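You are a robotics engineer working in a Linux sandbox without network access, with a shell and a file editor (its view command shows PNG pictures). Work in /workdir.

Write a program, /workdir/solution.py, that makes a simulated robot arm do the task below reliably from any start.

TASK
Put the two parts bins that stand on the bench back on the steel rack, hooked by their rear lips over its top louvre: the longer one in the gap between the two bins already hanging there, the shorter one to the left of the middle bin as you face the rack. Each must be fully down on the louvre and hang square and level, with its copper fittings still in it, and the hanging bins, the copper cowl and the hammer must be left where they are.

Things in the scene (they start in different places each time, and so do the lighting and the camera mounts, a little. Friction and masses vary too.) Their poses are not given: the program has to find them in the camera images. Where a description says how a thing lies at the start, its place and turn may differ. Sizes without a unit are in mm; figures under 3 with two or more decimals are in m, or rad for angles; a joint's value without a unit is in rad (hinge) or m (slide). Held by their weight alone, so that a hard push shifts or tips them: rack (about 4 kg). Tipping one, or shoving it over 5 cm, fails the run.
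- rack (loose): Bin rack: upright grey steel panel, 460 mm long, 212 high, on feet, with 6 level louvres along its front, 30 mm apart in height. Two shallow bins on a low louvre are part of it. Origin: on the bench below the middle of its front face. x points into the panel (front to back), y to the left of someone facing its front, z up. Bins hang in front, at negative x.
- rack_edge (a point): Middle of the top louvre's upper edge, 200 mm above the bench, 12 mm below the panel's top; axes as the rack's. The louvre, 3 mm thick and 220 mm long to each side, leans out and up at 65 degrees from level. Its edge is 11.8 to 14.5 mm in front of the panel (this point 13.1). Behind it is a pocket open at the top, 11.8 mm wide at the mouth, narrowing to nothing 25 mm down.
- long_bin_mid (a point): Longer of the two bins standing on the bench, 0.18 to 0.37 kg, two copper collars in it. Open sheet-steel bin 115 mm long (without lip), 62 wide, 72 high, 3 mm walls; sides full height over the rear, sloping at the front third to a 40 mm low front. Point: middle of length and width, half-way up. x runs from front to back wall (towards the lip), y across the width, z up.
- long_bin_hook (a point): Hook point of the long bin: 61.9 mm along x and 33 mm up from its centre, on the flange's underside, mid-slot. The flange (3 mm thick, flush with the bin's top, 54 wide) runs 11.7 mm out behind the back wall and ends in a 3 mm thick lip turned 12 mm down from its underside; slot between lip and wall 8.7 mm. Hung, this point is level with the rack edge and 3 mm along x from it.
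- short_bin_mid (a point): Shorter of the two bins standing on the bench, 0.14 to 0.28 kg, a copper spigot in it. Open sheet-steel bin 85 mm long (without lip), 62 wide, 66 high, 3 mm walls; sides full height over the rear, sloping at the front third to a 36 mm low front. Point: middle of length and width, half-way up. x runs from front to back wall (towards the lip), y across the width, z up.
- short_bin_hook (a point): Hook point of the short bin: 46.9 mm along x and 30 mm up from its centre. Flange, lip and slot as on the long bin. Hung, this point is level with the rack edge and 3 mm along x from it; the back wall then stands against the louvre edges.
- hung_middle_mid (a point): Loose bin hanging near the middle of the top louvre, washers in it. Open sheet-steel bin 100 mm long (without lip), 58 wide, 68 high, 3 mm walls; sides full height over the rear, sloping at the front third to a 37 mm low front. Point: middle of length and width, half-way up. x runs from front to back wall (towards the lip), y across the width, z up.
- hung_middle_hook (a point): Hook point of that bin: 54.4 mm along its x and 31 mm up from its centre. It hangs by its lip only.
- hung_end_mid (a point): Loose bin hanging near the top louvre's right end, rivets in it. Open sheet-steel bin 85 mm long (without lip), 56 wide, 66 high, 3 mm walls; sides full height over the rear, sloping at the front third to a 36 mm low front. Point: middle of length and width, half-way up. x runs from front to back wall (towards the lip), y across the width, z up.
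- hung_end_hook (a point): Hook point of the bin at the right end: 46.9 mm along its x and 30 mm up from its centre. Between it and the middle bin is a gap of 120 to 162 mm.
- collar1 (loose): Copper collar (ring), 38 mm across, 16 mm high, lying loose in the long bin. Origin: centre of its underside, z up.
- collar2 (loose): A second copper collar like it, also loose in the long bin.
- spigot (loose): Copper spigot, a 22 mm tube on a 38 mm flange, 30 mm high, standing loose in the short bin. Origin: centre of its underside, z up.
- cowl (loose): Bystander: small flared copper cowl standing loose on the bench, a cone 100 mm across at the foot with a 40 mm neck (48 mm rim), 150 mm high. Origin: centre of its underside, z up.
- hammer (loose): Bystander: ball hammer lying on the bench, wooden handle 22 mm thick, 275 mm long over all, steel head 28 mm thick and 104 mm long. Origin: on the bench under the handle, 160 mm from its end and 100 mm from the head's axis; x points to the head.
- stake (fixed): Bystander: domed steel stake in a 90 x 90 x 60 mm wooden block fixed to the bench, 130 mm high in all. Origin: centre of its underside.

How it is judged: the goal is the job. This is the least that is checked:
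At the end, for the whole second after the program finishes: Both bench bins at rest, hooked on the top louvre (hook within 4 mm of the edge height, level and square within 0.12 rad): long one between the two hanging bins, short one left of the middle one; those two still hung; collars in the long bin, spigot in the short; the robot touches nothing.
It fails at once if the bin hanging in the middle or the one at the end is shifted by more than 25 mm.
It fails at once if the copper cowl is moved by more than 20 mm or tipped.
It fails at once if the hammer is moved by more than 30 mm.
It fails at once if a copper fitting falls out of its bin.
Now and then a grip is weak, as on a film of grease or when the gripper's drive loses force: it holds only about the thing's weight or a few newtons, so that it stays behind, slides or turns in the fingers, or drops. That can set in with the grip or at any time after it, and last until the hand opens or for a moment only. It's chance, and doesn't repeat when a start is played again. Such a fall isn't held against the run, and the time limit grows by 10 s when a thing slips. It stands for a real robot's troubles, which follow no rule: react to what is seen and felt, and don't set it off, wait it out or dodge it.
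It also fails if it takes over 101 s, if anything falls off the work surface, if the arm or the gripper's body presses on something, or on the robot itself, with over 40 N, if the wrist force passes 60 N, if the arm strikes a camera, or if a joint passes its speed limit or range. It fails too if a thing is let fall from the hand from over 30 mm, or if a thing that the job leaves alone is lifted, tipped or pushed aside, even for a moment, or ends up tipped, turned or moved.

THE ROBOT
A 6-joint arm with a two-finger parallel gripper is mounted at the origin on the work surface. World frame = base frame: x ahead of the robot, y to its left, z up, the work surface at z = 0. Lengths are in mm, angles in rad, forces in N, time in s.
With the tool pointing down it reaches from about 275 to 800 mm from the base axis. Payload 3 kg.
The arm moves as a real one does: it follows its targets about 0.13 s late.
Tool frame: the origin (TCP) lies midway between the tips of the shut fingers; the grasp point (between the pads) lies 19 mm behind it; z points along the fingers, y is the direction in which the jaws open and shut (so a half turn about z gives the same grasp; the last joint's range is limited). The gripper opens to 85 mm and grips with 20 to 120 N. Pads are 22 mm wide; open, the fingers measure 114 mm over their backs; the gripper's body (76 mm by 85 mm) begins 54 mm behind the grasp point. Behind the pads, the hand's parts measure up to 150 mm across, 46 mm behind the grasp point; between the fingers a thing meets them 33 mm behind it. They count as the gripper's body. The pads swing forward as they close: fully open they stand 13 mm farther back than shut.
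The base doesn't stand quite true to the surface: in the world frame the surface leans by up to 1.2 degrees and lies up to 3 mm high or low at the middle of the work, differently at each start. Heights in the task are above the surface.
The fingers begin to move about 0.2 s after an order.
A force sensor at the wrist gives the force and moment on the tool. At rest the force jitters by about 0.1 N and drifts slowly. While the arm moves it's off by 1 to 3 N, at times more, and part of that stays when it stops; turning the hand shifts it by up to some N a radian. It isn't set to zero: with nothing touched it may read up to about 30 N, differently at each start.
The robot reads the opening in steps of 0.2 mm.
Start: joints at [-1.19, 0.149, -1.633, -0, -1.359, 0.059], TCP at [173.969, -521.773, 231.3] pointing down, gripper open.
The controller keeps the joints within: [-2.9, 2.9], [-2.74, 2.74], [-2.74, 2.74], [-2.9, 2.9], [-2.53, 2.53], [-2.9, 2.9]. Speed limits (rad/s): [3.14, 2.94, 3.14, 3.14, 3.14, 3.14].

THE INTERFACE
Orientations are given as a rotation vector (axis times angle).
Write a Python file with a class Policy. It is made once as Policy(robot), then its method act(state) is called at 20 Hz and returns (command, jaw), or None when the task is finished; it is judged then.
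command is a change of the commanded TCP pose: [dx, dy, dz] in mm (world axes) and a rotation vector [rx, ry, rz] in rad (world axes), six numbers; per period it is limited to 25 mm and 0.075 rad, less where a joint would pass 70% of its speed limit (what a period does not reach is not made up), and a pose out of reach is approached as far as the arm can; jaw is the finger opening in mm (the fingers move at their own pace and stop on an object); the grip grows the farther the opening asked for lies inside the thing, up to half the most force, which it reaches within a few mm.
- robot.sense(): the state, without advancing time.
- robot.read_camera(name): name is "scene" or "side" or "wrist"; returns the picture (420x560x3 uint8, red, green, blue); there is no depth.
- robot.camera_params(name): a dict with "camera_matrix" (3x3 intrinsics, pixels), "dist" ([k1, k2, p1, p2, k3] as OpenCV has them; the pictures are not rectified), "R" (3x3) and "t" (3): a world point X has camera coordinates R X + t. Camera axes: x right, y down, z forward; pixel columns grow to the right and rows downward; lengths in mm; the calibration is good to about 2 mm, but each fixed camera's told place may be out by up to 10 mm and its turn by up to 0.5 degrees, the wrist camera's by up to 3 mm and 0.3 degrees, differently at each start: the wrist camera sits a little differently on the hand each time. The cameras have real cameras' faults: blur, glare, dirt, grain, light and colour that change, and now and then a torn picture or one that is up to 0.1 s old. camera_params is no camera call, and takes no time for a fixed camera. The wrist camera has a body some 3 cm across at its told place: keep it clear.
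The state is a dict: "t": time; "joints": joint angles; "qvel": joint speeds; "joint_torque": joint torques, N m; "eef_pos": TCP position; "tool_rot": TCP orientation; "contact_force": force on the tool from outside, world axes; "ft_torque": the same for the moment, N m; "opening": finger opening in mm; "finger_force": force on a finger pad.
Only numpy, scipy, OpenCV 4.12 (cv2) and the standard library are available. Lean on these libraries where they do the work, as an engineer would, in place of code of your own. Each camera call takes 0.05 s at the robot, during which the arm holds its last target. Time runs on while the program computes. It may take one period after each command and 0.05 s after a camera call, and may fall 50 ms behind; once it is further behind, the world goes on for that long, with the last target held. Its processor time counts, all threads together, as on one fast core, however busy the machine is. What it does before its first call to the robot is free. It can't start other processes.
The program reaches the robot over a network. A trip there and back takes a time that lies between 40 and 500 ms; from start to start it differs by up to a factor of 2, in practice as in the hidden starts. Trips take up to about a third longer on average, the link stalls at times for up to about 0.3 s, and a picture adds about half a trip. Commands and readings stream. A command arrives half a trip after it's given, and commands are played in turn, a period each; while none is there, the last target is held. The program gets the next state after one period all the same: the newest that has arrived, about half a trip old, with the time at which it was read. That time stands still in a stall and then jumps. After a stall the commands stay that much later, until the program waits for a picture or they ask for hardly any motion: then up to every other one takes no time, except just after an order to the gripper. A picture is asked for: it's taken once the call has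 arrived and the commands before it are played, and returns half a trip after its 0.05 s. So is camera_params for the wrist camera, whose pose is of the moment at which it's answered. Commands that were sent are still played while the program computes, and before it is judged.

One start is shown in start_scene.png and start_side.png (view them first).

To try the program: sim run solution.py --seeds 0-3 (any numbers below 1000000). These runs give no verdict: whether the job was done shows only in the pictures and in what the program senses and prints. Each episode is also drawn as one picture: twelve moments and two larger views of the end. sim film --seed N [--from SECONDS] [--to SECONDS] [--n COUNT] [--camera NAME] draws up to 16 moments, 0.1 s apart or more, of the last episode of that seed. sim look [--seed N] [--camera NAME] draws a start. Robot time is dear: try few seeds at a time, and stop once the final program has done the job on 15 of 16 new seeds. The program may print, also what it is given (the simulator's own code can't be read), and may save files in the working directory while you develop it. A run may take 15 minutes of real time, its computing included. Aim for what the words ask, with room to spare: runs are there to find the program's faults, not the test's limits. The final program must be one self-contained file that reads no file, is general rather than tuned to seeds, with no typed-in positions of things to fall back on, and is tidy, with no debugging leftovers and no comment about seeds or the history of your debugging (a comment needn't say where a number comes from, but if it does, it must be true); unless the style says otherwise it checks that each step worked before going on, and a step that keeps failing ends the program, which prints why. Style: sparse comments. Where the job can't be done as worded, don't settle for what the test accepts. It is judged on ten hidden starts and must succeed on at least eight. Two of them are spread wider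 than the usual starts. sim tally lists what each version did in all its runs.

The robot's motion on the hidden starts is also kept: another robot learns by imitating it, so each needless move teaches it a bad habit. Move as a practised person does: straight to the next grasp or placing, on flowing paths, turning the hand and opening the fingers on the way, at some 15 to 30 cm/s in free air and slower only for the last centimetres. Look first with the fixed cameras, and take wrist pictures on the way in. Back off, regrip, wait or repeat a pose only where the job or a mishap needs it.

View /workdir/start_scene.png

View /workdir/start_side.png

```bash
cd /workdir; ls -la; sim --help; sim run --help; sim look --help; sim film --help; nproc; python3 -c "import cv2,scipy,numpy;print(cv2.__version__,scipy.__version__,numpy.__version__)"; pip list 2>/dev/null
```

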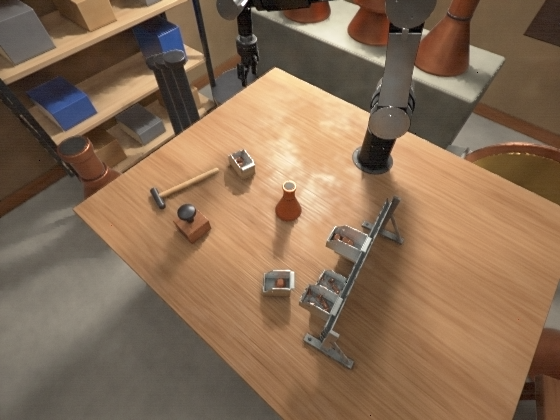

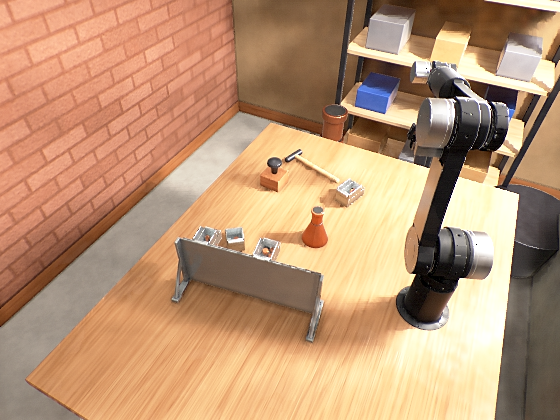

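```text
total 724
drwxr-xr-x  3 agent agent   4096 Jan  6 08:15 .
drwxr-xr-x 23 root  root    4096 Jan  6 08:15 ..
drwxr-xr-x  2 agent agent   4096 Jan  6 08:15 pics
-rw-r--r--  1 agent agent 340376 Jan  1  1970 start_scene.png
-rw-r--r--  1 agent agent 383427 Jan  1  1970 start_side.png
usage: sim [-h] {run,look,film,tally} ...

positional arguments:
  {run,look,film,tally}

options:
  -h, --help            show this help message and exit
usage: sim run [-h] [--seeds SEEDS] [--film] program

positional arguments:
  program

options:
  -h, --help     show this help message and exit
  --seeds SEEDS
  --film
usage: sim look [-h] [--seed SEED] [--camera CAMERA]

options:
  -h, --help       show this help message and exit
  --seed SEED
  --camera CAMERA
usage: sim film [-h] [--seed SEED] [--from START] [--to STOP] [--n N]
                [--camera CAMERA]

options:
  -h, --help       show this help message and exit
  --seed SEED
  --from START
  --to STOP
  --n N
  --camera CAMERA
4
4.12.0 1.16.1 2.3.5
```

```bash
cd /workdir; mkdir -p d; cat > grab.py <<'E'
import numpy as np, cv2, pickle, os, time
class Policy:
    def __init__(s, robot):
        s.r=robot
    def act(s, st):
        out={'st':st}
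        for n in ['scene','side','wrist']:
            out[n]=(s.r.read_camera(n), s.r.camera_params(n))
            print(n,out[n][1], s.r.sense()['t'])
        print(st)
        pickle.dump(out,open('/workdir/d/g_%d.pkl'%time.time_ns(),'wb'))
        return None
E
sim run grab.py --seeds 0-1; ls d pics; sim look --seed 2;  sim look --seed 2 --camera wrist
```

```text
seed 0: ran (2.62 s)
  peaks (forces smoothed over 0.04 s; joint_speed as a share of its limit): {'wrist_N': 0.02, 'joint_speed': 0.0}
  printed:
    scene {'camera_matrix': array([[305.08333333,   0.        , 279.79166667],
           [  0.        , 305.08333333, 209.79166667],
           [  0.        ,   0.        ,   1.        ]]), 'dist': array([0., 0., 0., 0., 0.]), 'R': array([[-0.65786417,  0.75289162,  0.01920792],
           [ 0.63838435,  0.57097867, -0.51618677],
           [-0.3996    , -0.32731875, -0.85626064]]), 't': array([ 389.72299922, -235.60005081, 1292.04627743])} 0.25
    side {'camera_matrix': array([[403.7075,   0.    , 279.5   ],
           [  0.    , 403.7075, 209.5   ],
           [  0.    ,   0.    ,   1.    ]]), 'dist': array([-0.,  0.,  0.,  0.,  0.]), 'R': array([[-0.89547493, -0.44496357,  0.01149191],
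           [-0.32114022,  0.62797636, -0.70888268],
           [ 0.30821032, -0.63847718, -0.70523279]]), 't': array([ 454.17679838,  311.11387957, 1314.31323863])} 0.6417
    wrist {'camera_matrix': array([[370.06666667,   0.        , 279.15      ],
           [  0.        , 370.06666667, 204.13333333],
           [  0.        ,   0.        ,   1.        ]]), 'dist': array([0.0232, 0.    , 0.    , 0.    , 0.    ]), 'R': array([[-9.48921866e-01, -3.15511158e-01, -2.05388312e-05],
           [-3.01427813e-01,  9.06545985e-01,  2.95492218e-01],
           [-9.32124724e-02,  2.80405218e-01, -9.55345146e-01]]), 't': array([-11.87770359, 487.34745469, 541.34504795])} 1.2083
    {'t': 0.0, 'joints': array([-1.19009694e+00,  1.49599711e-01, -1.63354158e+00,  8.21251776e-05,
           -1.35950352e+00,  5.88933146e-02]), 'qvel': array([ 1.85133938e-03, -9.52838415e-04, -3.48791960e-03, -1.57729232e-03,
           -2.82828902e-03,  2.61163827e-05]), 'joint_torque': array([-1.33408741e-01, -2.50385350e+01,  2.02272856e+01, -7.07008037e-01,
            2.03185583e-02,  1.88729555e-03]), 'eef_pos': array([ 173.89836314, -521.52378807,  230.75462372]), 'tool_rot': array([-2.54811496e+00,  1.83650330e+00,  1.32747203e-03]), 'contact_force': array([ 2.48262108,  4.41510359, -7.37255723]), 'ft_torque': array([ 0.14761846, -0.01532522,  0.04208363]), 'finger_force': 0.0, 'opening': 85.47}
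seed 1: ran (2.64 s)
  peaks (forces smoothed over 0.04 s; joint_speed as a share of its limit): {'wrist_N': 0.02, 'joint_speed': 0.0}
  printed:
    scene {'camera_matrix': array([[305.08333333,   0.        , 279.79166667],
           [  0.        , 305.08333333, 209.79166667],
           [  0.        ,   0.        ,   1.        ]]), 'dist': array([0., 0., 0., 0., 0.]), 'R': array([[-0.61967459,  0.7847042 ,  0.01557969],
           [ 0.6587784 ,  0.53081718, -0.53314552],
           [-0.42663149, -0.32011317, -0.84588009]]), 't': array([ 369.13158797, -265.22397348, 1263.65714851])} 0.25
    side {'camera_matrix': array([[403.7075,   0.    , 279.5   ],
           [  0.    , 403.7075, 209.5   ],
           [  0.    ,   0.    ,   1.    ]]), 'dist': array([-0.,  0.,  0.,  0.,  0.]), 'R': array([[-0.91020971, -0.41414276,  0.00201545],
           [-0.2928409 ,  0.64015406, -0.71024432],
           [ 0.29285235, -0.64706148, -0.70395238]]), 't': array([ 468.57948233,  292.59946742, 1339.83644892])} 0.6667
    wrist {'camera_matrix': array([[370.06666667,   0.        , 279.15      ],
           [  0.        , 370.06666667, 204.13333333],
           [  0.        ,   0.        ,   1.        ]]), 'dist': array([0.0232, 0.    , 0.    , 0.    , 0.    ]), 'R': array([[-9.48928413e-01, -3.15491469e-01, -1.57721018e-05],
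           [-3.01407673e-01,  9.06552704e-01,  2.95492147e-01],
           [-9.32109532e-02,  2.80405648e-01, -9.55345168e-01]]), 't': array([-11.8805366 , 487.34961164, 541.34080499])} 1.25
    {'t': 0.0, 'joints': array([-1.19011535e+00,  1.49605398e-01, -1.63354479e+00,  7.40290623e-05,
           -1.35950086e+00,  5.89013769e-02]), 'qvel': array([-0.00072844,  0.00082031, -0.0028871 , -0.00030809,  0.00397167,
            0.00278218]), 'joint_torque': array([ 3.90254619e-01, -2.51862775e+01,  2.01932646e+01, -6.62969946e-01,
            1.37043842e-02,  4.35702749e-03]), 'eef_pos': array([ 173.88615208, -521.52724697,  230.75031727]), 'tool_rot': array([-2.54809491e+00,  1.83653680e+00,  1.34241310e-03]), 'contact_force': array([ 0.55899163, -4.46322252, -1.90797149]), 'ft_torque': array([0.02363911, 0.00793857, 0.01244   ]), 'finger_force': 0.0, 'opening': 85.47}
2 run
d:
g_1799223436328308977.pkl
g_1799223436372258628.pkl

pics:
picture: /workdir/pics/look_1.png
picture: /workdir/pics/look_2.png
```

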